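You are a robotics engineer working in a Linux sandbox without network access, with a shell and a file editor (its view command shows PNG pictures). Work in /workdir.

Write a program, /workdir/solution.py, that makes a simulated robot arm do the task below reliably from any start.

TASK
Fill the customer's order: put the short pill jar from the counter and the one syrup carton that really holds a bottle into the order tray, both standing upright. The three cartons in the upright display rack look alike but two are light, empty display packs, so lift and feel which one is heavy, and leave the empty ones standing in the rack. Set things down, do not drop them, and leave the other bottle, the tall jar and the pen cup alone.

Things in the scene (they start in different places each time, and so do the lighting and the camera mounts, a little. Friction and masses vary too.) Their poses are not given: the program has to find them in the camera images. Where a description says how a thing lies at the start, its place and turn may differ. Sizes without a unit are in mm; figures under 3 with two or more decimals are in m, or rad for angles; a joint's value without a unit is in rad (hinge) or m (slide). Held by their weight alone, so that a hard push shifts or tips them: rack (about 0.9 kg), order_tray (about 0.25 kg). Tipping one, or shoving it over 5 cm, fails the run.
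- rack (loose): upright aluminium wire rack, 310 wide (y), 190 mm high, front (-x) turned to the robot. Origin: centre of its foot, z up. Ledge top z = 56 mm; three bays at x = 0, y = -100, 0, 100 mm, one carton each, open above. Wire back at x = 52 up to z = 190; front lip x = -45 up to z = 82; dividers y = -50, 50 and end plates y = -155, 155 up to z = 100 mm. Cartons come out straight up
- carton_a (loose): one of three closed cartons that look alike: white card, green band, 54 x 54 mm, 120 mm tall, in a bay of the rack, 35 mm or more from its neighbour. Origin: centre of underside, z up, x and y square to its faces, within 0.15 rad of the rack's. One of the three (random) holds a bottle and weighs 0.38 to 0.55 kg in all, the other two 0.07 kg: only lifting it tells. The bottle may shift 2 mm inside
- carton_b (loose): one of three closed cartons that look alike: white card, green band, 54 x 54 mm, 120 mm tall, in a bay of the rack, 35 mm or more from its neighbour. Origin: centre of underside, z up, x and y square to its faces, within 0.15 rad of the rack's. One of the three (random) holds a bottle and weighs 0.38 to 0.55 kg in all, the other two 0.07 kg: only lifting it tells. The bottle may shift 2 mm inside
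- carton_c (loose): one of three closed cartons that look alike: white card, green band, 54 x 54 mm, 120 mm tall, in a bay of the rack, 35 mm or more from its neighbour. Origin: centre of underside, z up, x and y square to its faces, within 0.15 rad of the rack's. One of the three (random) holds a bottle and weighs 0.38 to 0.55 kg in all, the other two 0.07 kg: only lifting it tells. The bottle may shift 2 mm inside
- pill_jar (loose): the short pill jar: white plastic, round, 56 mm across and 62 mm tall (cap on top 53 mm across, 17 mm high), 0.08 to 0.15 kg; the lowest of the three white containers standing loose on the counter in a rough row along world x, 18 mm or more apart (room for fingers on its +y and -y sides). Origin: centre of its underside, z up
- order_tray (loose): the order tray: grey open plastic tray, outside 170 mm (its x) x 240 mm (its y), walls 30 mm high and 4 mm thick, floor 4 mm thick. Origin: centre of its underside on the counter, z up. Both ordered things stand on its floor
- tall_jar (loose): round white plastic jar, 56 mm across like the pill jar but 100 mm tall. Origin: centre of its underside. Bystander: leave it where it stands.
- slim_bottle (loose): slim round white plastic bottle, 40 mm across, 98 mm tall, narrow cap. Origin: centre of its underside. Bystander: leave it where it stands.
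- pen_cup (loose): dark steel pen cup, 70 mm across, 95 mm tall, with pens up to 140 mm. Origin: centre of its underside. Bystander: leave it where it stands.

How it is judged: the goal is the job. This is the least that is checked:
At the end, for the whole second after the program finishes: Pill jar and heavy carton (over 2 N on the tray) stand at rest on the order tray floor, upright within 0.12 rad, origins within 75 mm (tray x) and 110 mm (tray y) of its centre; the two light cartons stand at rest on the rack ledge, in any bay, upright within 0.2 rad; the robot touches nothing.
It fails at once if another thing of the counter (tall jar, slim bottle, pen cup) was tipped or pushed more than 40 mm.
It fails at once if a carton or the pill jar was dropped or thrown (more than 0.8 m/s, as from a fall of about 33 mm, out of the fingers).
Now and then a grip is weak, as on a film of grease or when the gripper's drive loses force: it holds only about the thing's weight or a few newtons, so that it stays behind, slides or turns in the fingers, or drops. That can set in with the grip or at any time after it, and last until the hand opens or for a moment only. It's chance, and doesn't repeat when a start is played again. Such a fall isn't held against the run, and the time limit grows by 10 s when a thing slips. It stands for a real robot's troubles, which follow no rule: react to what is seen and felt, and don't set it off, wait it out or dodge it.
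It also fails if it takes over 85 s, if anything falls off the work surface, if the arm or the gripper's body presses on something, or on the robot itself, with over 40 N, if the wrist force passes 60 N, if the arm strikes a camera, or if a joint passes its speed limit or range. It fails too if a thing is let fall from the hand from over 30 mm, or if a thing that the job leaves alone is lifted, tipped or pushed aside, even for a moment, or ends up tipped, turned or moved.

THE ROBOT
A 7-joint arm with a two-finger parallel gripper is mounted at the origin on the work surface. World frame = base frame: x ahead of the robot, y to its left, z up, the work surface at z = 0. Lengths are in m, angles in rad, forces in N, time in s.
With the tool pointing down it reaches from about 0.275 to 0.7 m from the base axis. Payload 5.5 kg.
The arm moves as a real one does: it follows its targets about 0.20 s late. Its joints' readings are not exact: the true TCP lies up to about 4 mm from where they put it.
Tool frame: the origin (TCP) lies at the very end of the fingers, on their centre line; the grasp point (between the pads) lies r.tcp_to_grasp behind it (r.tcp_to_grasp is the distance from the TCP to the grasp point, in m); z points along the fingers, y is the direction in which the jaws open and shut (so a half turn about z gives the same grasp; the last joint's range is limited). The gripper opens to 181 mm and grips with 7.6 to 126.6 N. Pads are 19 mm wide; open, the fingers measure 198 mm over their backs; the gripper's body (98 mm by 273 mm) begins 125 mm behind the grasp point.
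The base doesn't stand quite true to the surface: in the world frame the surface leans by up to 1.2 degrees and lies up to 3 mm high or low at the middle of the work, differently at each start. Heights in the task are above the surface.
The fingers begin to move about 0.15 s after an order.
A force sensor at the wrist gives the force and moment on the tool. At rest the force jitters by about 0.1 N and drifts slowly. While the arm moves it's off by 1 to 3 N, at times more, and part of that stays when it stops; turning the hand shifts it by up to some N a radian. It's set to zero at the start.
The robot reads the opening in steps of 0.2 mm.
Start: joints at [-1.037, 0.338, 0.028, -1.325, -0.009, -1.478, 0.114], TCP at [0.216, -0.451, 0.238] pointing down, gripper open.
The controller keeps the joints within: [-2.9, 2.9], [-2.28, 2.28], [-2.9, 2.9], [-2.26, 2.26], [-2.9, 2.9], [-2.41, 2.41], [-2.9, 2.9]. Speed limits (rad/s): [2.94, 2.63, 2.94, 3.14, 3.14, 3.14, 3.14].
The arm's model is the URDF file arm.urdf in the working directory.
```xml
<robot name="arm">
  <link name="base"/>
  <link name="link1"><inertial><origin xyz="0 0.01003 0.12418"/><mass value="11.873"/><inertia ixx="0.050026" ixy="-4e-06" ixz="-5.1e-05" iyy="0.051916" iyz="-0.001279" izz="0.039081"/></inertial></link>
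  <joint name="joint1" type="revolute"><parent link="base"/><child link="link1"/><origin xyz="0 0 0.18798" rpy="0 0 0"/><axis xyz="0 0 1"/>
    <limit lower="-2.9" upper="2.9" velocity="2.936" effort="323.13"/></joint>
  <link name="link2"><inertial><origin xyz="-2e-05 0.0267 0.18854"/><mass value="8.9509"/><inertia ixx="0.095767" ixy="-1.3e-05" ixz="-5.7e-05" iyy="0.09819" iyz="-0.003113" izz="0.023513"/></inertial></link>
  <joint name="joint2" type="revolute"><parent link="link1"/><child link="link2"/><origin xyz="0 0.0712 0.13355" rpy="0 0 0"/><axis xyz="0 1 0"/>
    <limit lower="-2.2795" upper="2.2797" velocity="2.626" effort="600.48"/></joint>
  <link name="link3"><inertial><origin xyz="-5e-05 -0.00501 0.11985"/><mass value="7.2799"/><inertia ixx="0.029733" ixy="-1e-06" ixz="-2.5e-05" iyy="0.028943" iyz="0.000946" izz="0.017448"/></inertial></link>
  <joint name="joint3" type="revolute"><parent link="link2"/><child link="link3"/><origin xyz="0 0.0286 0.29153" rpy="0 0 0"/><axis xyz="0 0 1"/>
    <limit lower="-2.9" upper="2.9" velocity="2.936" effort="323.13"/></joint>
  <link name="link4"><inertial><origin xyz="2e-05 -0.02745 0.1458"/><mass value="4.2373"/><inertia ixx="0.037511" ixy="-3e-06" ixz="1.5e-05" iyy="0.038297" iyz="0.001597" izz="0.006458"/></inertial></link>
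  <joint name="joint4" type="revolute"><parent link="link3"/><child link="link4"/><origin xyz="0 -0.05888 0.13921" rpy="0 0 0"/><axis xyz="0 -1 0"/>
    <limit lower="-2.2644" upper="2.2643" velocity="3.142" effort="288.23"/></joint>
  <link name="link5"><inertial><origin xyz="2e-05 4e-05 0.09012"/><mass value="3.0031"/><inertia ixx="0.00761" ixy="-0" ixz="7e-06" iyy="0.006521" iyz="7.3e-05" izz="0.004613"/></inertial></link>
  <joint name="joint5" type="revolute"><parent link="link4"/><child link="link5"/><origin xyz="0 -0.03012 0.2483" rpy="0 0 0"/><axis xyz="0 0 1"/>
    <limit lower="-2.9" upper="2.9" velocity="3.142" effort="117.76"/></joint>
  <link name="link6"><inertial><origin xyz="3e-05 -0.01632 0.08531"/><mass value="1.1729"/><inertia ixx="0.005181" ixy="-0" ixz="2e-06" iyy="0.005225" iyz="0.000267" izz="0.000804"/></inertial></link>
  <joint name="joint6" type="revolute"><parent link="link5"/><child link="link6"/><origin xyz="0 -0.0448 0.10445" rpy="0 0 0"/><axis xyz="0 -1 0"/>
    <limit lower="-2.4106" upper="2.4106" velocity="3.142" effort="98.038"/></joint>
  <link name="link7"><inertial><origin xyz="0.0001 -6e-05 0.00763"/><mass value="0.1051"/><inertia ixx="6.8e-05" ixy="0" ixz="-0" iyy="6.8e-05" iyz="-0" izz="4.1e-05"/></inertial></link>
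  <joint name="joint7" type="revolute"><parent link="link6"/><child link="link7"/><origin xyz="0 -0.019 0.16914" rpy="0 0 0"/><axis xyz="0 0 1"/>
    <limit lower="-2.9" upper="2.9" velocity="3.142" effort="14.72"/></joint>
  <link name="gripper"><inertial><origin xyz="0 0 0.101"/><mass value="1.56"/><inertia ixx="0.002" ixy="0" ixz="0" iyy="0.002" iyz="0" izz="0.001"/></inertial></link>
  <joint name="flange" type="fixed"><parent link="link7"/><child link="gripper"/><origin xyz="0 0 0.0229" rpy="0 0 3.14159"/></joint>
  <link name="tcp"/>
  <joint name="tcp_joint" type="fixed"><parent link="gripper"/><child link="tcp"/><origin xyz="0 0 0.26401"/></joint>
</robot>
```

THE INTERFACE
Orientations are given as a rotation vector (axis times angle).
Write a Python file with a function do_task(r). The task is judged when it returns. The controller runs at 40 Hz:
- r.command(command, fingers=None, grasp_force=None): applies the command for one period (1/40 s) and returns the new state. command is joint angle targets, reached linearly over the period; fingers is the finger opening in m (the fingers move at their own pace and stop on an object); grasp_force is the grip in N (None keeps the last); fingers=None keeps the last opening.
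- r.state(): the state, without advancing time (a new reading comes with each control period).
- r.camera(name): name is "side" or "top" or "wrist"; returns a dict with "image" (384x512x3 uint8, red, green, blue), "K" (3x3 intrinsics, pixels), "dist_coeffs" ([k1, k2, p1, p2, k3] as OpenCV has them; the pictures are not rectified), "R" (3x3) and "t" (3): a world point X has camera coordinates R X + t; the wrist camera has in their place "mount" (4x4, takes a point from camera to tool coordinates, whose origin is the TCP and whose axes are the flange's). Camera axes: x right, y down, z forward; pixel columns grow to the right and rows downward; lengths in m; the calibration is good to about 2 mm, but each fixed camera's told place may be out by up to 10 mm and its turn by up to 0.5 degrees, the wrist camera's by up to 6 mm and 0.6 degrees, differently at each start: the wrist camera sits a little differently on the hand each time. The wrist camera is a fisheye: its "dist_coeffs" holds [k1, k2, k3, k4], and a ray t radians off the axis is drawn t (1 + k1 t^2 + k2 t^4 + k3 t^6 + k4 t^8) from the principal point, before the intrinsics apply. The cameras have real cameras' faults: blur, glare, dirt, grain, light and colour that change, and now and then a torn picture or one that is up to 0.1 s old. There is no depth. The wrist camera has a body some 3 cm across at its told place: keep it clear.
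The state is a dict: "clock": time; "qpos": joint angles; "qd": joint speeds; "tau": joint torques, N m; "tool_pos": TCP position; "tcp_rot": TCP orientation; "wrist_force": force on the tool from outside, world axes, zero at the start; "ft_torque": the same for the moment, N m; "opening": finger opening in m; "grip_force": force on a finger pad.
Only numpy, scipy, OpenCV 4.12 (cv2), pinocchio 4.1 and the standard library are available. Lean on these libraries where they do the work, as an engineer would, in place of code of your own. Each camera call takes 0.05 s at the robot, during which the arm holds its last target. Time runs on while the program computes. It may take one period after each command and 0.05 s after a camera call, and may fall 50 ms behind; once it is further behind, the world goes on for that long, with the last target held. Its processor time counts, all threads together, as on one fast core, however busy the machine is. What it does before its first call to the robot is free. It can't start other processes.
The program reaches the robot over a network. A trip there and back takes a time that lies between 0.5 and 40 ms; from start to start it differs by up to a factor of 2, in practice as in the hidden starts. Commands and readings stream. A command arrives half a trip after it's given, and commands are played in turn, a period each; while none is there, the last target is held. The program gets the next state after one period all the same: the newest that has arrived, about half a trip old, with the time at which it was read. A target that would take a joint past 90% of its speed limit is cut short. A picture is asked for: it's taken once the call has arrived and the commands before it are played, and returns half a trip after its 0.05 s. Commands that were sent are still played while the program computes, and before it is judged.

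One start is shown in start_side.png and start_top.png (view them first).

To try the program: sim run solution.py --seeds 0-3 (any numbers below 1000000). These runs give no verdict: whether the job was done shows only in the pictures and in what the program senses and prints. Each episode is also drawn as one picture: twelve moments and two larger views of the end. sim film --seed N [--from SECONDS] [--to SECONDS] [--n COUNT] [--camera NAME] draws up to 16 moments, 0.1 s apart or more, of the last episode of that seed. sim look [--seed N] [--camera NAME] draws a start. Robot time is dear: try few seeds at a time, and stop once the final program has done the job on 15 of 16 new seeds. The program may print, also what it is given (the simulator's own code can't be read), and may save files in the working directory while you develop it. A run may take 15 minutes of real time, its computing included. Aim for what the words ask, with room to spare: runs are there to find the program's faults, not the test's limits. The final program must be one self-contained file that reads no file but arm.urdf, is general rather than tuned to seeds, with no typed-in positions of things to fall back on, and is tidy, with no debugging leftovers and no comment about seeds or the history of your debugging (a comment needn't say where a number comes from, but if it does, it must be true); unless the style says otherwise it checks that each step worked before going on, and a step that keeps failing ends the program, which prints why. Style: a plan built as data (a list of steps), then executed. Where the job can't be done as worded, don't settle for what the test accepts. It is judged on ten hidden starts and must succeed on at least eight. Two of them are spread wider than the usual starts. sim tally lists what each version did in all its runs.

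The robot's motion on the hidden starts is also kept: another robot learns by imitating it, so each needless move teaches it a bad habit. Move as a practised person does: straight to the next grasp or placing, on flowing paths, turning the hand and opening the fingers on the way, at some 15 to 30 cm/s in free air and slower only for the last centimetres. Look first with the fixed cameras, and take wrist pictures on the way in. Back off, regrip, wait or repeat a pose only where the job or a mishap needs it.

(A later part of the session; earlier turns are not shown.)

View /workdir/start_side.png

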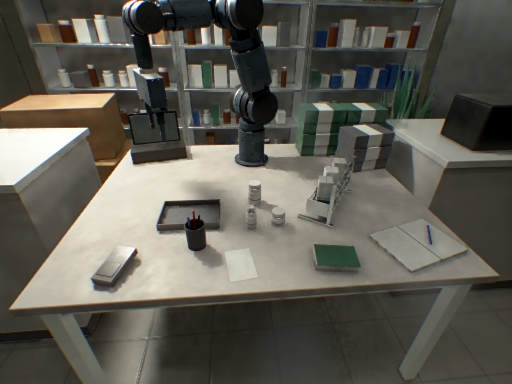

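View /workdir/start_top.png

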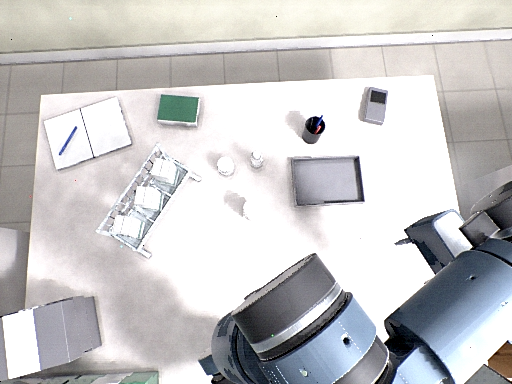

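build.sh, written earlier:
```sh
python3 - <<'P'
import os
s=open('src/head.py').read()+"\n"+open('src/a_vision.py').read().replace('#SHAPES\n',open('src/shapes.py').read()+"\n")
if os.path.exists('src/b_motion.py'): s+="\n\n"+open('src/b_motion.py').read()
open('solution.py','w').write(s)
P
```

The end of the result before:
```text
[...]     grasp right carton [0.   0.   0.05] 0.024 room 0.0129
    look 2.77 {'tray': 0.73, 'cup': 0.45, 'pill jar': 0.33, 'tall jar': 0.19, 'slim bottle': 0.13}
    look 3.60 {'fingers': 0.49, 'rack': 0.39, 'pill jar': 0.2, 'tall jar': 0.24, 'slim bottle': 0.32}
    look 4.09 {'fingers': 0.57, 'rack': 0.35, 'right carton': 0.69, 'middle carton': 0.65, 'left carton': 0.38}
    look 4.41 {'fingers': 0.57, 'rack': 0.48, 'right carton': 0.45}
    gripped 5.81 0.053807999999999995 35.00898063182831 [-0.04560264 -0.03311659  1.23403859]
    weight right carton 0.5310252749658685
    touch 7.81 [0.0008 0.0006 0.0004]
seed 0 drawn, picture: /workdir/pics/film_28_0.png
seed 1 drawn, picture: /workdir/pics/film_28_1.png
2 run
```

```bash
cd /workdir; python3 - <<'E'
from ed import Ed
with Ed('devtail.py') as e:
    e.rep("    except Exception: print(_tb.format_exc())\n    tag","    except Exception: print(_tb.format_exc())\n    finally: _save()\ndef _save():\n    tag")
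    e.rep("        c=_t.process_time()-s.t;","        c=_t.process_time()-s.t;")
E
ls logs
```

View /workdir/pics/film_28_0.png

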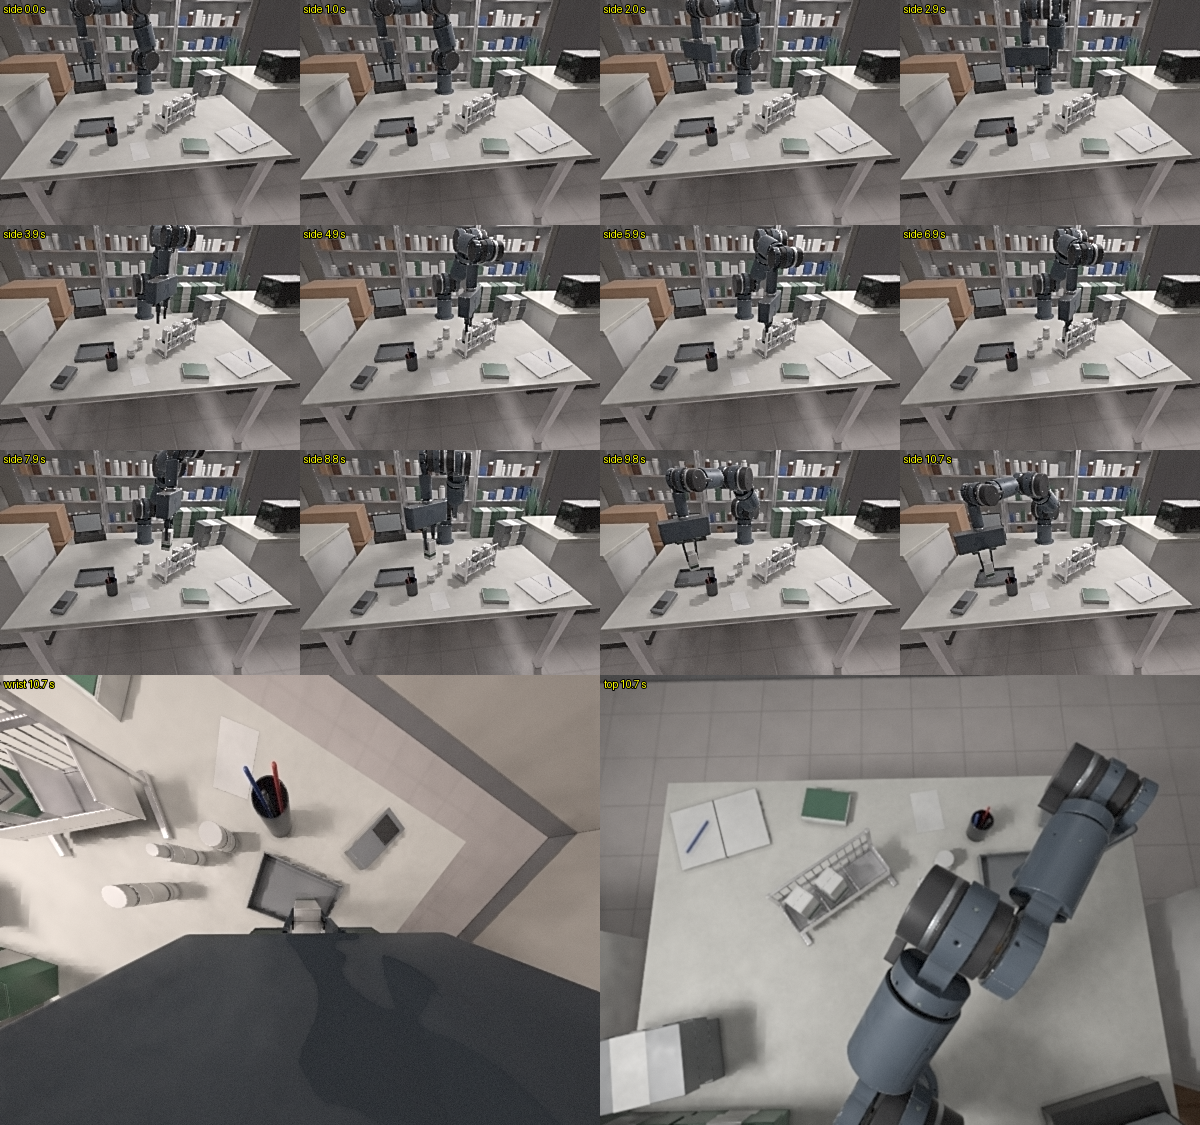

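```bash
cd /workdir; python3 - <<'E'
from ed import Ed
with Ed('src/b_motion.py') as e:
    e.rep('Item(0.054, 35.0','Item(0.054, 25.0'); e.rep('Item(0.056, 25.0','Item(0.056, 18.0')
    e.rep('''        self.go(lambda: goal(doubt + 0.015), BRISK)
        self.go(lambda: goal(doubt), 0.05)
''','''        if doubt > 0.003:
            self.go(lambda: goal(doubt + 0.02), BRISK)
        arm.squeeze = 10.0 if item == self.heavy() else 8.0
        self.go(lambda: goal(doubt), 0.04)
''')
    e.rep('print(self.scene.survey())','print({k: np.round(v, 2).tolist() for k, v in self.scene.survey().items()})')
    e.rep('self.set_down(goal, 0.006)','self.set_down(goal, 0.008)')
with Ed('src/head.py') as e: e.rep('0.14, 0.02','0.14, 0.012')
E
sh build.sh; sim run dev.py --seeds 0-1 | cut -c1-220; ls logs
```

```text
seed 0: ran (20.29 s, 0.84 s of it while the program computed)
  peaks (forces smoothed over 0.04 s; joint_speed as a share of its limit): {'wrist_N': 20.31, 'joint_speed': 0.21}
  printed:
    {'rack': [0.45, 0.4], 'right carton': [0.45, 0.53], 'middle carton': [0.48, 0.41], 'left carton': [0.5, 0.48], 'cup': [0.61, 0.48], 'tray': [0.6, 0.75], 'pill jar': [0.47, 0.44], 'tall jar': [0.48, 0.43], 'slim bottl
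    grasp right carton [0.   0.   0.05] 0.024 room 0.0140
    look 2.68 {'tray': 0.78, 'cup': 0.41, 'pill jar': 0.21, 'tall jar': 0.19, 'slim bottle': 0.08}
    look 3.52 {'fingers': 0.41, 'rack': 0.23, 'pill jar': 0.32, 'tall jar': 0.22, 'slim bottle': 0.18}
    look 4.01 {'fingers': 0.48, 'rack': 0.36, 'right carton': 0.55, 'middle carton': 0.45, 'left carton': 0.41}
    look 4.33 {'fingers': 0.52, 'rack': 0.43, 'right carton': 0.53}
    gripped 5.70 0.053807999999999995 25.07491171360016 [-0.76062962  0.68508893  2.71933365]
    weight right carton 3.9101770489325514
    place [-0.02       -0.04        0.39269908] 0.044565968215465546
    look 9.71 {'tray': 0.58, 'cup': 0.48}
    touch 11.13 [-0.0001 -0.0004  0.0058]
    grasp pill jar [0.59 0.   0.04] 0.024 room 0.0160
    look 13.10 {'fingers': 0.49, 'tray': 0.45, 'pill jar': 0.31, 'tall jar': 0.36, 'slim bottle': 0.19}
    look 13.44 {'fingers': 0.49, 'tray': 0.36, 'pill jar': 0.35}
    gripped 14.74 0.055695999999999996 18.01382213830948 [ 0.33251761 -0.35418278  0.71013514]
    place [0.02 0.04 0.  ] 0.022585012018680573
    look 15.82 {'tray': 0.52, 'cup': 0.09}
    touch 17.57 [0.0003 0.0003 0.0015]
    look 18.99 {'fingers': 0.4, 'tray': 0.53, 'pill jar': 0.54, 'right carton': 0.55, 'middle carton': 0.45, 'left carton': 0.16}
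    LOG 215343700
seed 1: ran (22.25 s, 0.91 s of it while the program computed)
  peaks (forces smoothed over 0.04 s; joint_speed as a share of its limit): {'wrist_N': 18.7, 'joint_speed': 0.23}
  printed:
    {'rack': [0.41, 0.48], 'right carton': [0.5, 0.42], 'middle carton': [0.45, 0.49], 'left carton': [0.55, 0.49], 'cup': [0.66, 0.56], 'tray': [0.66, 0.68], 'pill jar': [0.42, 0.38], 'tall jar': [0.43, 0.42], 'slim bot
    grasp right carton [0.   0.   0.05] 0.024 room 0.0129
    look 2.93 {'tray': 0.73, 'cup': 0.48, 'pill jar': 0.33, 'tall jar': 0.18, 'slim bottle': 0.12}
    look 3.77 {'fingers': 0.49, 'rack': 0.39, 'pill jar': 0.2, 'tall jar': 0.24, 'slim bottle': 0.31}
    look 4.26 {'fingers': 0.57, 'rack': 0.34, 'right carton': 0.7, 'middle carton': 0.65, 'left carton': 0.39}
    look 4.60 {'fingers': 0.57, 'rack': 0.61, 'right carton': 0.45}
    gripped 5.97 0.053807999999999995 25.011273622512817 [-0.21532354  0.20691658  1.09572193]
    weight right carton 0.7104632320737547
    touch 7.92 [0.0007 0.0004 0.0006]
    grasp middle carton [0.   0.   0.05] 0.024 room 0.0140
    look 9.14 {'fingers': 0.56, 'rack': 0.4, 'right carton': 0.46, 'middle carton': 0.51, 'left carton': 0.39}
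    look 9.51 {'fingers': 0.57, 'rack': 0.43, 'middle carton': 0.57}
    gripped 10.91 0.053807999999999995 25.06932556629181 [ 0.6246194  -0.98451745  1.8084296 ]
    weight middle carton 4.789922613961084
    place [ 0.   -0.04  0.  ] 0.044566214084625244
    look 15.07 {'tray': 0.65, 'cup': 0.48}
    touch 16.54 [0.0006 0.0003 0.0045]
    grasp pill jar [0.39 0.   0.04] 0.024 room 0.0200
    look 18.55 {'fingers': 0.45, 'tray': 0.39, 'pill jar': 0.31, 'tall jar': 0.33, 'slim bottle': 0.24}
    look 18.89 {'fingers': 0.56, 'tray': 0.53, 'pill jar': 0.29}
    gripped 20.17 0.055695999999999996 18.025151789188385 [-0.22186099 -0.23076745  1.41179609]
    place [0.         0.055      4.71238898] 0.0226442888379097
    Traceback (most recent call last):
      File "/workdir/dev.py", line 895, in do_task
        try: _task(_r)
             ~~~~~^^^^
      File "/workdir/dev.py", line 874, in do_task
        job.reach("pill jar"); job.grip("pill jar"); job.place("pill jar"); job.withdraw(None)
                                                     ~~~~~~~~~^^^^^^^^^^^^
      File "/workdir/dev.py", line 850, in place
        self.travel(goal, ITEMS[item].width, 0.05, [(0.1, lambda: self.look("tray", "cup"))])
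        ~~~~~~~~~~~^^^^^^^^^^^^^^^^^^^^^^^^^^^^^^^^^^^^^^^^^^^^^^^^^^^^^^^^^^^^^^^^^^^^^^^^^^
      File "/workdir/dev.py", line 733, in travel
        self.watch()
        ~~~~~~~~~~^^
      File "/workdir/dev.py", line 674, in watch
        raise Mishap(f"the {self.held} slipped out of the fingers")
    program.Mishap: the pill jar slipped out of the fingers
    
    LOG 215354085
seed 0 drawn, picture: /workdir/pics/film_30_0.png
seed 1 drawn, picture: /workdir/pics/film_30_1.png
2 run
215343700.pkl
215354085.pkl
```

```bash
cd /workdir; cat > lg.py <<'E'
from tv import *
def load(tag):
    import io
    return pickle.load(open(glob.glob('logs/%s*.pkl'%tag)[0],'rb'))
def scene(sn):
    sc=S.Scene.__new__(S.Scene); sc.parent,sc.local=sn[4],sn[5]; sc.shape={}
    for k,v in sn[6].items(): s=S.Shape.__new__(S.Shape); s.__dict__=v; sc.shape[k]=s
    return sc
if __name__=='__main__':
    log,pics,sn=load(sys.argv[2])
    if sys.argv[1]=='f':
        a,b=map(float,sys.argv[3:5]); k=int(sys.argv[5]) if len(sys.argv)>5 else 1
        d=S.MODEL.createData()
        for q,f,g,s,c in [l for l in log if a<=l[3]['clock']<=b][::k]:
            S.pin.framesForwardKinematics(S.MODEL,d,q)
            print('%.3f'%s['clock'],(s['tool_pos']*1e3).round(1),'cmd z %.1f'%(d.oMf[-1].translation[2]*1e3),'F',s['wrist_force'].round(1),'M',s['ft_torque'].round(2),'w %.1f g %.1f/%s c %d'%(s['opening']*1e3,s['grip_force'],g,c*1e3))
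    else:
        I=[]
        for i,(n,c,a,b) in enumerate(pics):
            last=[x for x in sn if x[0]==i and x[1]=='wrist']
            if n=='wrist' and i>6:
                v=S.View('wrist',[c]); sc=scene((last or [x for x in sn if x[0]<=i])[-1])
                o=overlay(sc,v,c['image'],(140,400,85,255),2.4,[x[2] for x in last] or ['fingers']); cv2.putText(o,'%.2f'%b['clock'],(5,20),0,.6,(0,0,255),2); I.append(o)
        cv2.imwrite('pics/z.png',tile(I[int(sys.argv[3]) if len(sys.argv)>3 else 0:][:15],3))
E
python3 lg.py f 215343700 10.6 11.6 2; echo; python3 lg.py f 215354085 19.9 23 2; python3 lg.py p 215343700
```

View /workdir/pics/z.png

View /workdir/pics/film_30_1.png

```text
10.608 [ 578.9 -420.5   85.3] cmd z 74.8 F [-1.  -1.2 -4.1] M [-0.05  0.04  0.02] w 53.8 g 10.0/10.0 c 0
10.658 [ 578.8 -420.5   82.8] cmd z 73.2 F [-0.4 -1.4 -3.6] M [-0.07  0.02  0.02] w 53.8 g 10.0/10.0 c 0
10.708 [ 578.7 -420.4   80.3] cmd z 72.0 F [-0.9 -1.1 -3.7] M [-0.07  0.04  0.01] w 53.8 g 10.0/10.0 c 0
10.758 [ 578.5 -420.3   78. ] cmd z 71.1 F [-1.6 -1.2 -3.6] M [-0.06  0.04  0.01] w 53.8 g 10.0/10.0 c 0
10.808 [ 578.3 -420.2   75.9] cmd z 70.3 F [-1.5 -1.2 -4.1] M [-0.05  0.03  0.02] w 53.8 g 10.0/10.0 c 0
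10.858 [ 578.2 -420.2   74.2] cmd z 69.7 F [-1.1 -0.6 -4.2] M [0.01 0.01 0.02] w 53.8 g 10.0/10.0 c 0
10.908 [ 578.  -420.3   72.8] cmd z 69.1 F [-0.5 -0.8 -4.3] M [-0.04  0.01  0.01] w 53.8 g 10.0/10.0 c 0
10.958 [ 577.9 -420.5   71.8] cmd z 68.5 F [-0.4 -0.1 -4.6] M [ 0.05 -0.03  0.01] w 53.8 g 10.0/10.0 c 0
11.008 [ 577.7 -420.9   70.9] cmd z 67.9 F [-1.1 -0.8 -4.2] M [-0.09  0.05  0.01] w 53.8 g 10.0/10.0 c 0
11.058 [ 577.6 -421.    70.2] cmd z 67.3 F [-0.8 -0.7 -4.1] M [-0.05  0.03  0.01] w 53.8 g 10.0/10.0 c 0
11.108 [ 577.6 -421.1   69.5] cmd z 66.7 F [-1.3 -0.9 -4.3] M [-0.07  0.02  0.01] w 53.8 g 10.0/10.0 c 0
11.158 [ 577.5 -421.    69.2] cmd z 69.3 F [-3.2  6.4 19.3] M [ 2.09  0.5  -0.04] w 54.0 g 10.0/10.0 c 0
11.208 [ 577.5 -420.9   69. ] cmd z 69.3 F [-2.7  5.5 21.3] M [ 2.05  0.57 -0.03] w 54.0 g 10.0/10.0 c 0
11.258 [ 577.5 -420.9   68.9] cmd z 69.3 F [-2.6  4.6 18.1] M [ 1.62  0.37 -0.03] w 54.0 g 10.0/10.0 c 0
11.308 [ 577.5 -421.    68.8] cmd z 69.3 F [-1.2 -1.1  0.1] M [-0.08  0.03  0.01] w 54.8 g 0.0/10.0 c 0
11.358 [ 577.6 -421.1   68.8] cmd z 69.3 F [-1.  -0.8  0.6] M [-0.06 -0.01  0.02] w 61.4 g 0.0/10.0 c 0
11.408 [ 577.6 -421.1   68.8] cmd z 69.6 F [-0.8 -1.   0.5] M [-0.05  0.02  0.01] w 69.9 g 0.0/10.0 c 0
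11.458 [ 577.6 -421.1   68.8] cmd z 70.6 F [-0.8 -0.8  0.3] M [-0.06  0.01  0.02] w 73.9 g 0.0/10.0 c 0
11.508 [ 577.6 -421.1   68.8] cmd z 73.0 F [-1.1 -0.6 -0.2] M [-0.05  0.04  0.01] w 75.3 g 0.0/10.0 c 0
11.558 [ 577.6 -421.1   68.8] cmd z 77.3 F [-1.2 -0.8  0. ] M [-0.05  0.03  0.01] w 75.8 g 0.0/10.0 c 0

19.917 [ 521.  -146.6   21.1] cmd z 18.0 F [ 0.3  0.5 -0.1] M [-0.   -0.02  0.01] w 80.0 g 0.0/18.0 c 0
19.967 [ 521.1 -146.6   20. ] cmd z 18.0 F [ 0.4  1.  -0.1] M [ 0.01 -0.02  0.01] w 80.0 g 0.0/18.0 c 0
20.017 [ 521.2 -146.7   19.3] cmd z 18.0 F [ 0.2  0.7 -0.3] M [-0.   -0.01  0.02] w 79.1 g 0.0/18.0 c 0
20.067 [ 521.4 -146.7   18.9] cmd z 18.0 F [-0.2  0.6  0.1] M [ 0.   -0.01  0.  ] w 72.7 g 0.0/18.0 c 0
20.117 [ 521.5 -146.7   18.8] cmd z 18.0 F [-0.1  0.7 -0.3] M [-0.43 -0.05 -0.01] w 63.2 g 1.2/18.0 c 0
20.167 [ 521.6 -146.7   18.7] cmd z 18.0 F [-0.1  1.5  2.3] M [0.12 0.09 0.02] w 55.7 g 18.0/18.0 c 0
20.217 [ 521.6 -146.7   18.7] cmd z 18.3 F [-0.5  2.2  4.9] M [0.31 0.18 0.01] w 55.7 g 18.0/18.0 c 0
20.267 [ 521.6 -146.7   18.7] cmd z 19.4 F [-0.7  2.3  5.9] M [0.34 0.26 0.01] w 55.7 g 18.0/18.0 c 0
20.317 [ 521.6 -146.7   18.7] cmd z 21.8 F [-0.7  2.2  6.1] M [0.34 0.24 0.01] w 55.7 g 18.0/18.0 c 0
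20.367 [ 521.6 -146.7   18.7] cmd z 26.0 F [0.5 0.1 1. ] M [-0.16 -0.09  0.03] w 55.7 g 13.4/18.0 c 0
20.417 [ 521.6 -146.7   18.7] cmd z 31.7 F [0.4 0.9 0.2] M [-0.01 -0.02  0.01] w 55.9 g 3.0/18.0 c 0
20.467 [ 520.9 -146.6   18.7] cmd z 38.1 F [ 2.1  0.1 -0.9] M [-0.1  -0.24  0.02] w 55.9 g 2.3/18.0 c 0
20.517 [ 517.5 -146.    19.3] cmd z 44.4 F [ 0.1  0.9 -1. ] M [-0.06 -0.04  0.03] w 55.9 g 2.2/18.0 c 0
20.567 [ 514.8 -145.5   21.9] cmd z 49.9 F [-1.1  0.4 -2.2] M [-0.03  0.08  0.02] w 55.9 g 2.2/18.0 c 0
20.617 [ 515.  -145.6   27.2] cmd z 54.7 F [-1.   1.4 -2.3] M [0.19 0.03 0.02] w 55.9 g 2.2/18.0 c 0
20.667 [ 516.8 -147.5   34.1] cmd z 59.0 F [-0.3  2.6 -0.3] M [ 0.22 -0.06  0.02] w 55.9 g 2.2/18.0 c 0
20.717 [ 518.3 -151.5   41.3] cmd z 63.0 F [1.4 1.8 0.7] M [ 0.2  -0.1   0.03] w 55.7 g 2.1/18.0 c 0
20.767 [ 518.6 -157.6   47.9] cmd z 66.9 F [1.2 1.9 0. ] M [ 0.13 -0.13  0.01] w 52.9 g 2.8/18.0 c 0
20.817 [ 517.6 -165.3   53.3] cmd z 70.4 F [0.3 1.2 0.1] M [ 0.17 -0.08  0.02] w 52.9 g 2.1/18.0 c 0
20.867 [ 515.7 -174.3   57.9] cmd z 73.2 F [-0.4 -0.1 -0.1] M [ 0.12 -0.05  0.03] w 52.6 g 2.1/18.0 c 0
20.917 [ 513.5 -184.1   62. ] cmd z 75.0 F [-0.5 -0.6 -0.5] M [ 0.04 -0.03  0.01] w 48.1 g 0.0/18.0 c 0
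```

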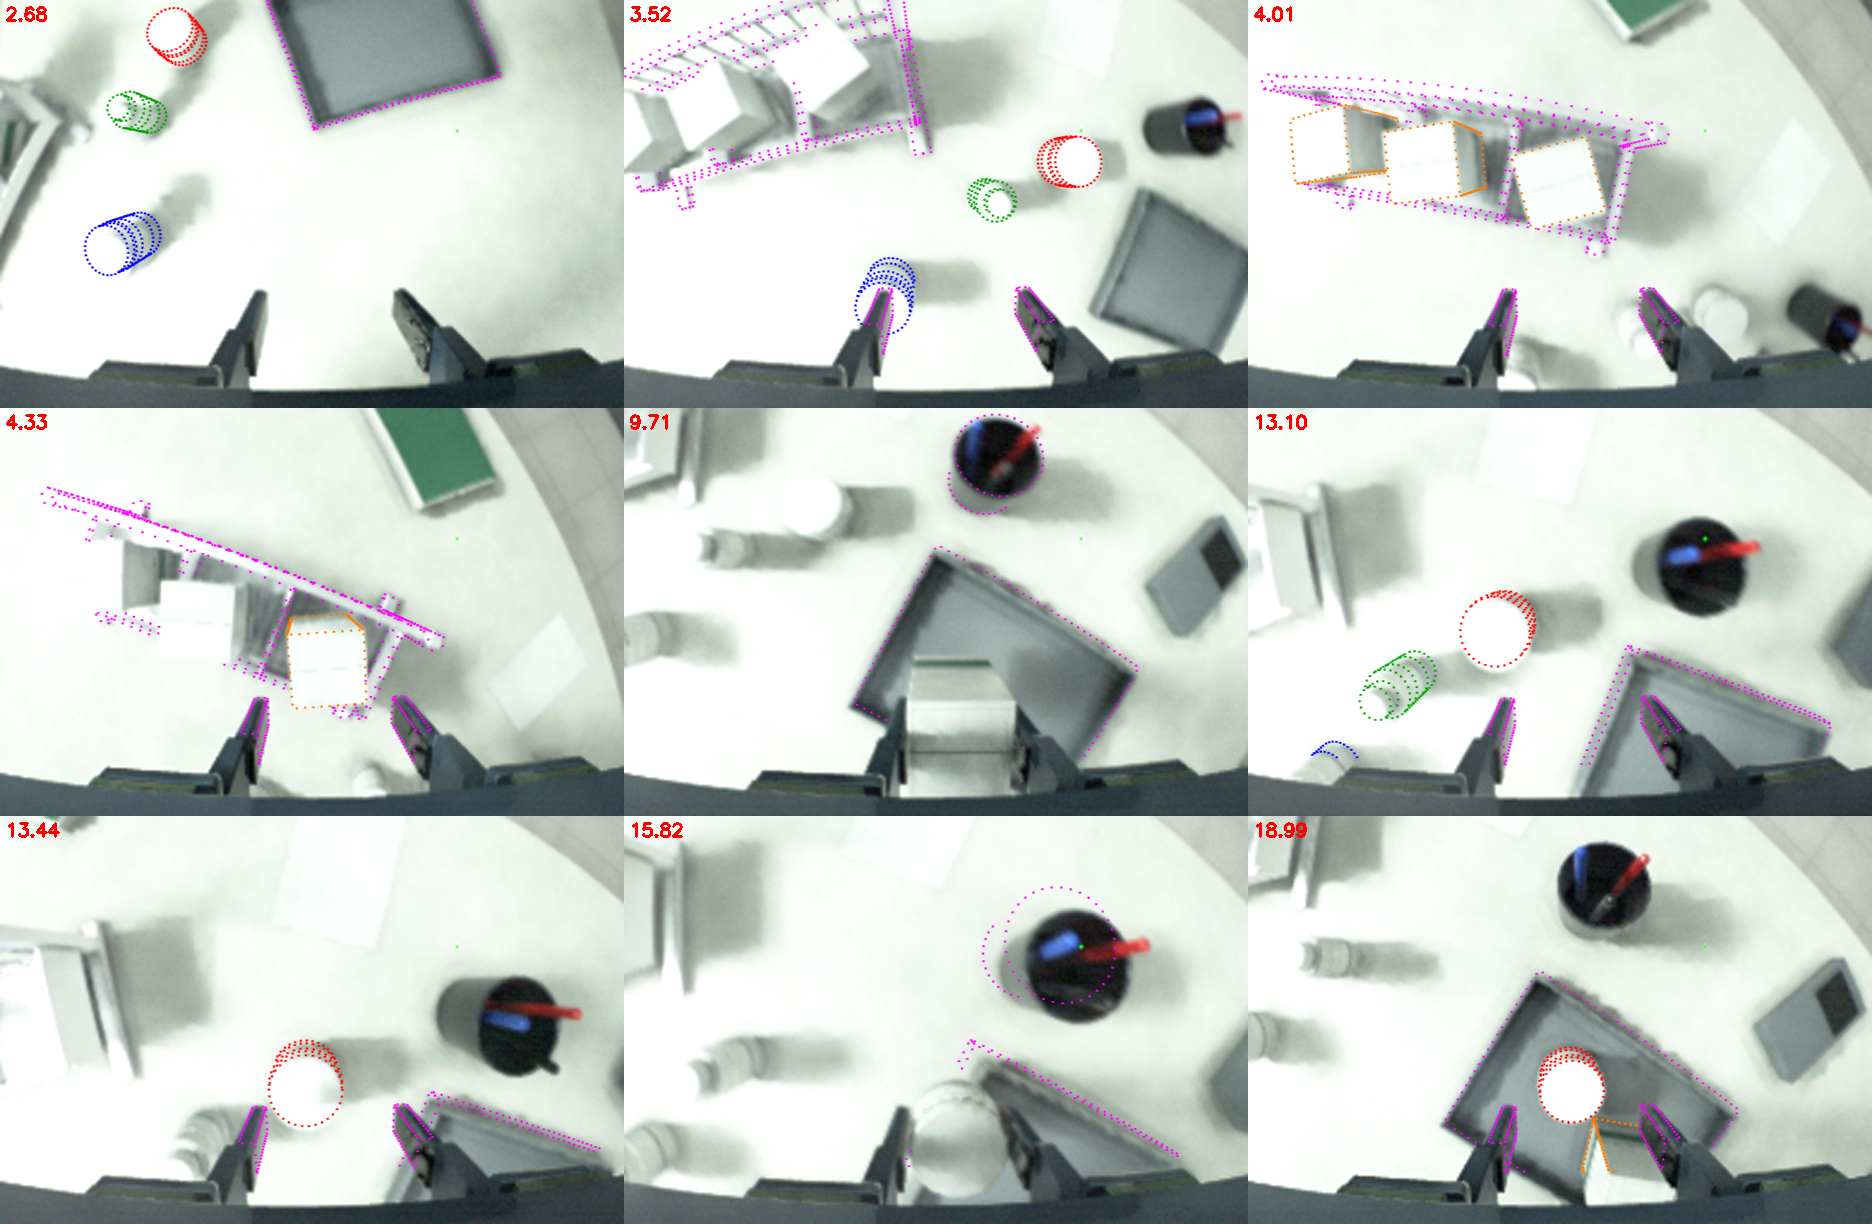

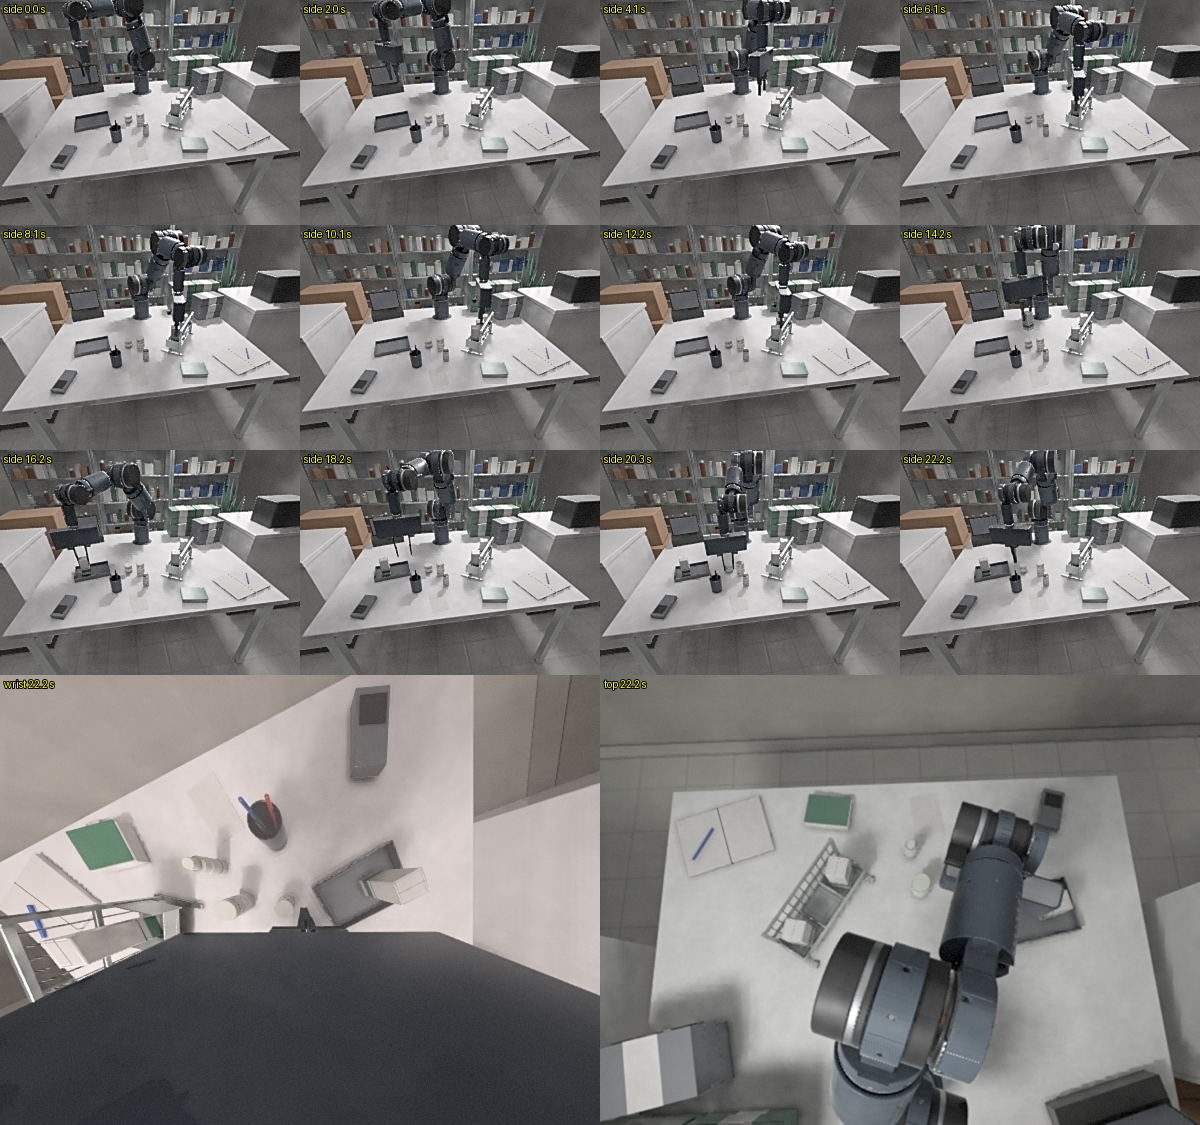

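```bash
cd /workdir; cat > trk.py <<'E'
from lg import *
from scipy.optimize import least_squares
from scipy.signal import lfilter
for tag in sys.argv[1:]:
    log,pics,sn=load(tag)
    t=np.array([l[3]['clock'] for l in log]);C=np.array([l[0] for l in log]);Q=np.array([l[3]['qpos'] for l in log])
    tt=np.arange(t[0],t[-1],.005)
    for j in range(7):
        c=np.interp(tt,t,C[:,j])
        def f(x):
            a=np.exp(-.005/x[1]); y=lfilter([1-a],[1,-a],c-c[0])+c[0]; return np.interp(t-x[0],tt,y)-Q[:,j]
        r=least_squares(f,[.1,.1]);print(j,r.x,'rms mrad %.2f'%(r.fun.std()*1e3),end=' | ')
    print()
    for i,(n,c,a,b) in enumerate(pics):
        L=[x for x in sn if x[0]==i and x[1]=='wrist']
        if L:
            sp=S.pin.computeFrameJacobian(S.MODEL,S.MODEL.createData(),b['qpos'],S.MODEL.getFrameId('tcp'),S.pin.LOCAL)@b['qd']
            E=np.linalg.solve(S.twist(np.r_[b['tool_pos'],b['tcp_rot']]),L[-1][5]['hand']);e=np.r_[E[:3,3],S.pin.log3(E[:3,:3])*.25];sp[3:]*=.25
            M=np.linalg.solve(c['mount'],L[-1][5]['wrist'])
            print('%.3f %.3f v %.2f age %.3f'%(a['clock'],b['clock'],np.linalg.norm(sp),-e@sp/(sp@sp)),'arm',(L[-1][5]['arm'][:3,3]*1e3).round(1),'mount',(M[:3,3]*1e3).round(1),(S.pin.log3(M[:3,:3])*1e3).round(0),'plane',(L[-1][5]['plane'][2,[0,1,3]]*1e3).round(1))
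log,pics,sn=load(sys.argv[-1])
for l in log:
    if 19.9<l[3]['clock']<20.8: print('%.3f'%l[3]['clock'],((l[0]-log[[x[3]['clock']>20.1 for x in log].index(True)][0])*1e3).round(1),((l[3]['qpos']-log[[x[3]['clock']>20.1 for x in log].index(True)][0])*1e3).round(1))
E
python3 trk.py 215343700 215354085; python3 lg.py f 215354085 8.2 11 4
```

```text
0 [0.125 0.083] rms mrad 1.56 | 1 [0.138 0.093] rms mrad 2.32 | 2 [0.189 0.05 ] rms mrad 0.84 | 3 [0.111 0.107] rms mrad 2.81 | 4 [0.164 0.276] rms mrad 0.99 | 5 [0.1   0.115] rms mrad 2.41 | 6 [0.088 0.121] rms mrad 0.83 | 
2.617 2.683 v 0.35 age 0.054 arm [0.1 0.6 1.3] mount [-1.1  0.3 -2.2] [0. 1. 2.] plane [ 1.6 16.2 -0.9]
3.458 3.525 v 0.36 age 0.039 arm [1.6 1.5 0.8] mount [-1.9 -1.   0.2] [5. 2. 6.] plane [ 2.1 16.9 -0.9]
3.950 4.008 v 0.30 age 0.040 arm [2.2 2.5 0.8] mount [-2.  -1.4  1.3] [5. 3. 8.] plane [ 3.4 18.5 -0.9]
4.258 4.325 v 0.16 age 0.015 arm [2.  2.1 0.7] mount [-2.3 -0.8  1.9] [8. 4. 8.] plane [ 2.1 16.8 -0.9]
9.650 9.708 v 0.27 age 0.068 arm [0.2 1.4 2.8] mount [-2.  -0.9  1.9] [ 8.  3. 11.] plane [ 1.2 17.8 -0.9]
13.033 13.100 v 0.23 age 0.042 arm [1.8 0.3 2.6] mount [-1.6 -1.1  2.1] [ 8.  2. 13.] plane [ 1.  17.7 -0.9]
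13.375 13.442 v 0.11 age 0.020 arm [2.3 0.6 2.3] mount [-1.5 -1.1  2.4] [ 8.  2. 15.] plane [ 1.1 17.9 -0.9]
15.767 15.825 v 0.23 age 0.000 arm [3.1 0.7 2.4] mount [-1.6 -1.1  2.5] [ 8.  2. 14.] plane [ 0.1 17.9 -0.9]
18.925 18.992 v 0.03 age 0.053 arm [4.2 3.2 1.8] mount [-2.1 -0.9  2.8] [ 9.  4. 12.] plane [ 0.5 18.4 -1. ]
0 [0.125 0.087] rms mrad 1.90 | 1 [0.149 0.077] rms mrad 2.55 | 2 [0.189 0.05 ] rms mrad 0.87 | 3 [0.113 0.107] rms mrad 3.64 | 4 [0.186 0.769] rms mrad 1.29 | 5 [0.103 0.113] rms mrad 2.72 | 6 [0.085 0.123] rms mrad 1.45 | 
2.875 2.933 v 0.36 age 0.045 arm [0.  0.7 0.3] mount [-1.2  0.1 -0.5] [2. 1. 2.] plane [-8.3  3.1 -2. ]
3.708 3.767 v 0.37 age 0.039 arm [-0.4  3.   0.8] mount [ 2.9 -1.   0.2] [4. 2. 4.] plane [-8.4  1.8 -2.3]
4.192 4.258 v 0.30 age 0.052 arm [-1.6  4.2  0.4] mount [ 3.  -0.2  0.8] [9. 3. 6.] plane [-8.7  1.6 -2.1]
4.533 4.600 v 0.13 age 0.043 arm [-2.1  4.5  0.3] mount [2.9 0.3 1. ] [12.  3.  6.] plane [-8.5  0.9 -2.2]
9.075 9.142 v 0.22 age 0.050 arm [-1.7  5.3 -0.3] mount [2.7 0.6 1.2] [12.  4.  3.] plane [-7.9  1.2 -2.1]
9.442 9.508 v 0.11 age 0.050 arm [-1.4  5.6 -0.5] mount [2.6 0.8 1.2] [13.  4.  2.] plane [-7.9  1.1 -2. ]
15.008 15.067 v 0.28 age 0.053 arm [0.7 4.8 1. ] mount [2.9 1.1 1.1] [14.  3.  2.] plane [-9.2  3.1 -2.1]
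18.492 18.550 v 0.23 age 0.043 arm [0.5 4.1 0.8] mount [3.  1.1 1.3] [14.  3.  4.] plane [-7.9  3.1 -2.2]
18.825 18.892 v 0.13 age 0.043 arm [0.4 4.2 1. ] mount [2.9 1.1 1.6] [14.  3.  5.] plane [-7.5  3.  -2.3]
19.917 [ 0.  0. -0.  0.  0. -0. -0.] [-0.1 -3.7 -0.4  3.7 -0.  -8.3  0. ]
19.942 [ 0.  0. -0.  0.  0. -0. -0.] [-0.1 -2.8 -0.4  2.9 -0.  -6.7  0. ]
19.967 [ 0.  0. -0.  0.  0. -0. -0.] [-0.1 -2.2 -0.4  2.3 -0.  -5.3  0. ]
19.992 [ 0.  0. -0.  0.  0. -0. -0.] [-0.  -1.7 -0.4  1.9 -0.  -4.2  0. ]
20.017 [ 0.  0. -0.  0.  0. -0. -0.] [-0.  -1.4 -0.4  1.5 -0.  -3.4  0. ]
20.042 [ 0.  0. -0.  0.  0. -0. -0.] [-0.  -1.1 -0.4  1.2 -0.  -2.6  0. ]
20.067 [ 0.  0. -0.  0.  0. -0. -0.] [-0.  -1.  -0.4  1.  -0.  -2.1  0. ]
20.092 [ 0.  0. -0.  0.  0. -0. -0.] [-0.  -0.9 -0.4  0.9 -0.  -1.6  0. ]
20.117 [0. 0. 0. 0. 0. 0. 0.] [ 0.  -0.9 -0.4  0.7 -0.1 -1.3  0. ]
20.142 [-0. -0.  0. -0. -0.  0.  0.] [-0.  -0.9 -0.4  0.6 -0.  -1.   0. ]
20.167 [-0. -0.  0. -0. -0.  0.  0.] [ 0.  -0.9 -0.4  0.6 -0.  -0.8  0. ]
20.192 [-0.  -0.1  0.   0.1 -0.  -0.2  0. ] [ 0.  -0.9 -0.4  0.5 -0.  -0.7  0. ]
20.217 [-0.  -0.3  0.   0.3 -0.  -0.6  0. ] [ 0.  -0.9 -0.4  0.5 -0.  -0.7  0. ]
20.242 [-0.  -0.9  0.   0.7 -0.  -1.5  0. ] [ 0.  -0.9 -0.4  0.5 -0.  -0.7  0. ]
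20.267 [-0.  -1.7  0.   1.4 -0.  -3.1  0. ] [ 0.  -0.9 -0.4  0.5 -0.  -0.7  0. ]
20.292 [-0.  -3.   0.   2.4 -0.  -5.4  0. ] [ 0.  -0.9 -0.4  0.5 -0.  -0.7  0. ]
20.317 [-0.  -4.8  0.   3.9 -0.  -8.6  0. ] [ 0.  -0.9 -0.4  0.5 -0.  -0.6  0. ]
20.342 [ -0.   -7.1   0.    5.9  -0.  -13.    0. ] [ 0.  -0.9 -0.4  0.5 -0.  -0.6  0. ]
20.367 [ -0.  -10.1   0.    8.4  -0.  -18.4   0. ] [-0.  -0.8 -0.4  0.5 -0.  -0.6  0. ]
20.392 [ -0.2 -13.4   0.   11.4  -0.  -24.8   0.3] [ 0.  -0.9 -0.4  0.5 -0.  -0.6  0. ]
20.417 [ -0.7 -17.1   0.   14.7  -0.1 -31.8   1.2] [ 0.  -0.9 -0.4  0.5 -0.  -0.6  0. ]
20.442 [ -1.7 -20.9  -0.   18.4  -0.1 -39.3   3.1] [ 0.  -0.9 -0.4  0.5 -0.  -0.7  0. ]
20.467 [ -3.4 -24.7  -0.   22.4  -0.1 -47.    6.1] [ 0.  -0.9 -0.4  0.5 -0.  -2.3  0. ]
20.492 [ -5.9 -28.4  -0.1  26.4  -0.1 -54.8  10.6] [-0.  -1.1 -0.4  0.4 -0.  -5.8  0. ]
20.517 [ -9.4 -31.8  -0.2  30.5  -0.1 -62.2  16.9] [  0.   -1.9  -0.4   0.5  -0.  -10.6   0.3]
20.542 [-14.  -34.8  -0.2  34.6  -0.1 -69.3  25.3] [  0.   -3.3  -0.4   1.1  -0.  -16.3   1.3]
20.567 [-20.  -37.3  -0.3  38.6  -0.1 -75.9  36.2] [  0.   -5.4  -0.4   2.8  -0.  -22.3   2.6]
20.592 [-27.1 -39.5  -0.4  42.7  -0.1 -82.1  49.1] [ -0.   -8.2  -0.4   5.5  -0.  -28.5   4.5]
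20.617 [-35.2 -41.3  -0.6  46.9  -0.1 -88.2  63.9] [ -0.3 -11.6  -0.4   9.2   0.  -34.8   7.4]
20.642 [-44.2 -42.8  -0.7  51.3  -0.2 -94.   80.2] [ -1.3 -15.4  -0.4  13.5  -0.  -41.2  11.4]
20.667 [-53.8 -44.   -0.7  55.9  -0.2 -99.8  97.7] [ -3.1 -19.4  -0.3  18.2  -0.  -47.6  16.8]
20.692 [ -64.   -45.    -0.8   60.8   -0.3 -105.6  116.1] [ -6.1 -23.5  -0.4  23.    0.  -54.1  23.6]
20.717 [ -74.4  -45.7   -0.9   66.    -0.4 -111.5  135.1] [-10.  -27.5  -0.4  27.8  -0.  -60.5  31.9]
20.742 [ -84.9  -46.2   -0.9   71.3   -0.4 -117.4  154.3] [-15.1 -31.2  -0.4  32.5  -0.  -66.8  41.6]
20.767 [ -95.3  -46.6   -1.    76.9   -0.5 -123.3  173.4] [-21.  -34.5  -0.4  36.9  -0.  -72.9  52.7]
20.792 [-105.7  -46.6   -1.    82.5   -0.6 -128.9  192.4] [-27.8 -37.3  -0.4  41.2  -0.  -79.   65.1]
8.200 [606.3 169.8 122.4] cmd z 123.7 F [0.1 1.1 0.2] M [-0.02 -0.03  0.02] w 69.9 g 0.0/8.0 c 0
8.300 [606.3 169.9 122.4] cmd z 127.2 F [-0.2  1.   0.5] M [-0.   -0.03  0.01] w 75.3 g 0.0/8.0 c 0
8.400 [605.3 169.5 122.4] cmd z 137.5 F [0.9 1.3 0.5] M [ 0.05 -0.09  0.01] w 76.0 g 0.0/8.0 c 0
8.500 [601.5 168.1 124.4] cmd z 153.2 F [-0.7  1.  -1.9] M [-0.01  0.04  0.01] w 76.0 g 0.0/8.0 c 0
8.600 [602.7 168.5 135.1] cmd z 170.2 F [-0.9  2.4 -1.7] M [ 0.02 -0.05  0.03] w 76.0 g 0.0/8.0 c 0
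8.700 [604.4 169.2 150.9] cmd z 186.5 F [-0.1  1.2 -1. ] M [ 0.   -0.05  0.01] w 76.0 g 0.0/8.0 c 0
8.800 [604.9 169.4 167.2] cmd z 200.2 F [ 0.1  0.7 -0.2] M [ 0.01 -0.05  0.02] w 76.0 g 0.0/8.0 c 0
8.900 [603.8 169.6 182.1] cmd z 209.7 F [-0.1 -0.1 -0.7] M [-0.06 -0.11  0.02] w 77.6 g 0.0/8.0 c 0
9.000 [597.8 173.7 194.4] cmd z 214.2 F [-0.5 -0.7 -2.7] M [-0.13 -0.01  0.01] w 77.9 g 0.0/8.0 c 0
9.167 [578.3 191.3 212.5] cmd z 215.1 F [-0.9  1.7  0.3] M [0.08 0.03 0.01] w 78.1 g 0.0/8.0 c 20
9.267 [564.6 199.4 217. ] cmd z 214.7 F [-0.6  1.6  0.7] M [0.01 0.02 0.02] w 78.1 g 0.0/8.0 c 0
9.367 [554.1 206.8 217.1] cmd z 212.5 F [-0.1  0.3  0.3] M [ 0.   -0.04  0.01] w 78.1 g 0.0/8.0 c 0
9.533 [536.3 218.1 214.7] cmd z 206.8 F [-1.6  1.9 -0.2] M [0.06 0.05 0.01] w 78.1 g 0.0/8.0 c 15
9.633 [530.9 221.8 212.4] cmd z 198.3 F [-1.1  1.4  0.7] M [0.06 0.05 0.  ] w 78.1 g 0.0/8.0 c 0
9.733 [529.  223.2 206.8] cmd z 188.5 F [-0.1  1.3  1. ] M [ 0.04 -0.    0.01] w 78.1 g 0.0/8.0 c 0
9.833 [527.9 223.2 198.5] cmd z 177.8 F [-0.   0.9  0.5] M [ 0.01 -0.02  0.  ] w 78.1 g 0.0/8.0 c 0
9.933 [527.5 223.2 189.9] cmd z 166.8 F [ 0.   1.4 -0.2] M [ 0.02 -0.02  0.03] w 78.1 g 0.0/8.0 c 0
10.033 [527.4 223.4 180.4] cmd z 155.8 F [0.  0.9 0.4] M [ 0.01 -0.02  0.  ] w 78.1 g 0.0/8.0 c 0
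10.133 [527.  223.4 168.8] cmd z 145.4 F [0.2 1.  0.5] M [ 0.02 -0.02  0.01] w 78.1 g 0.0/8.0 c 0
10.233 [526.3 223.2 156.8] cmd z 137.0 F [-0.1  1.   1.2] M [ 0.01 -0.02  0.02] w 78.1 g 0.0/8.0 c 0
10.333 [525.9 223.1 146.2] cmd z 130.7 F [ 0.3  0.6 -0.4] M [ 0.02 -0.02  0.01] w 78.1 g 0.0/8.0 c 0
10.433 [525.6 223.  137.9] cmd z 126.5 F [-0.3  1.2  0.6] M [ 0.02 -0.02  0.01] w 78.1 g 0.0/8.0 c 0
10.533 [525.6 223.1 131.8] cmd z 124.8 F [-0.2  0.9 -0.7] M [ 0.01 -0.02  0.01] w 78.1 g 0.0/8.0 c 0
10.633 [525.6 223.1 127.8] cmd z 124.5 F [-0.   1.1 -0.8] M [ 0.02 -0.01  0.01] w 78.1 g 0.0/25.0 c 0
10.733 [525.5 223.4 125.8] cmd z 124.5 F [-0.5  1.2 -0.2] M [ 0.05 -0.01  0.01] w 78.1 g 0.0/25.0 c 0
10.833 [525.6 223.5 125.2] cmd z 124.5 F [-0.3  1.2 -0.1] M [ 0.01 -0.03  0.02] w 66.1 g 0.0/25.0 c 0
10.933 [525.8 223.6 125.1] cmd z 124.6 F [-0.2 -0.   3.2] M [-0.25 -0.09  0.04] w 53.8 g 25.0/25.0 c 0
```

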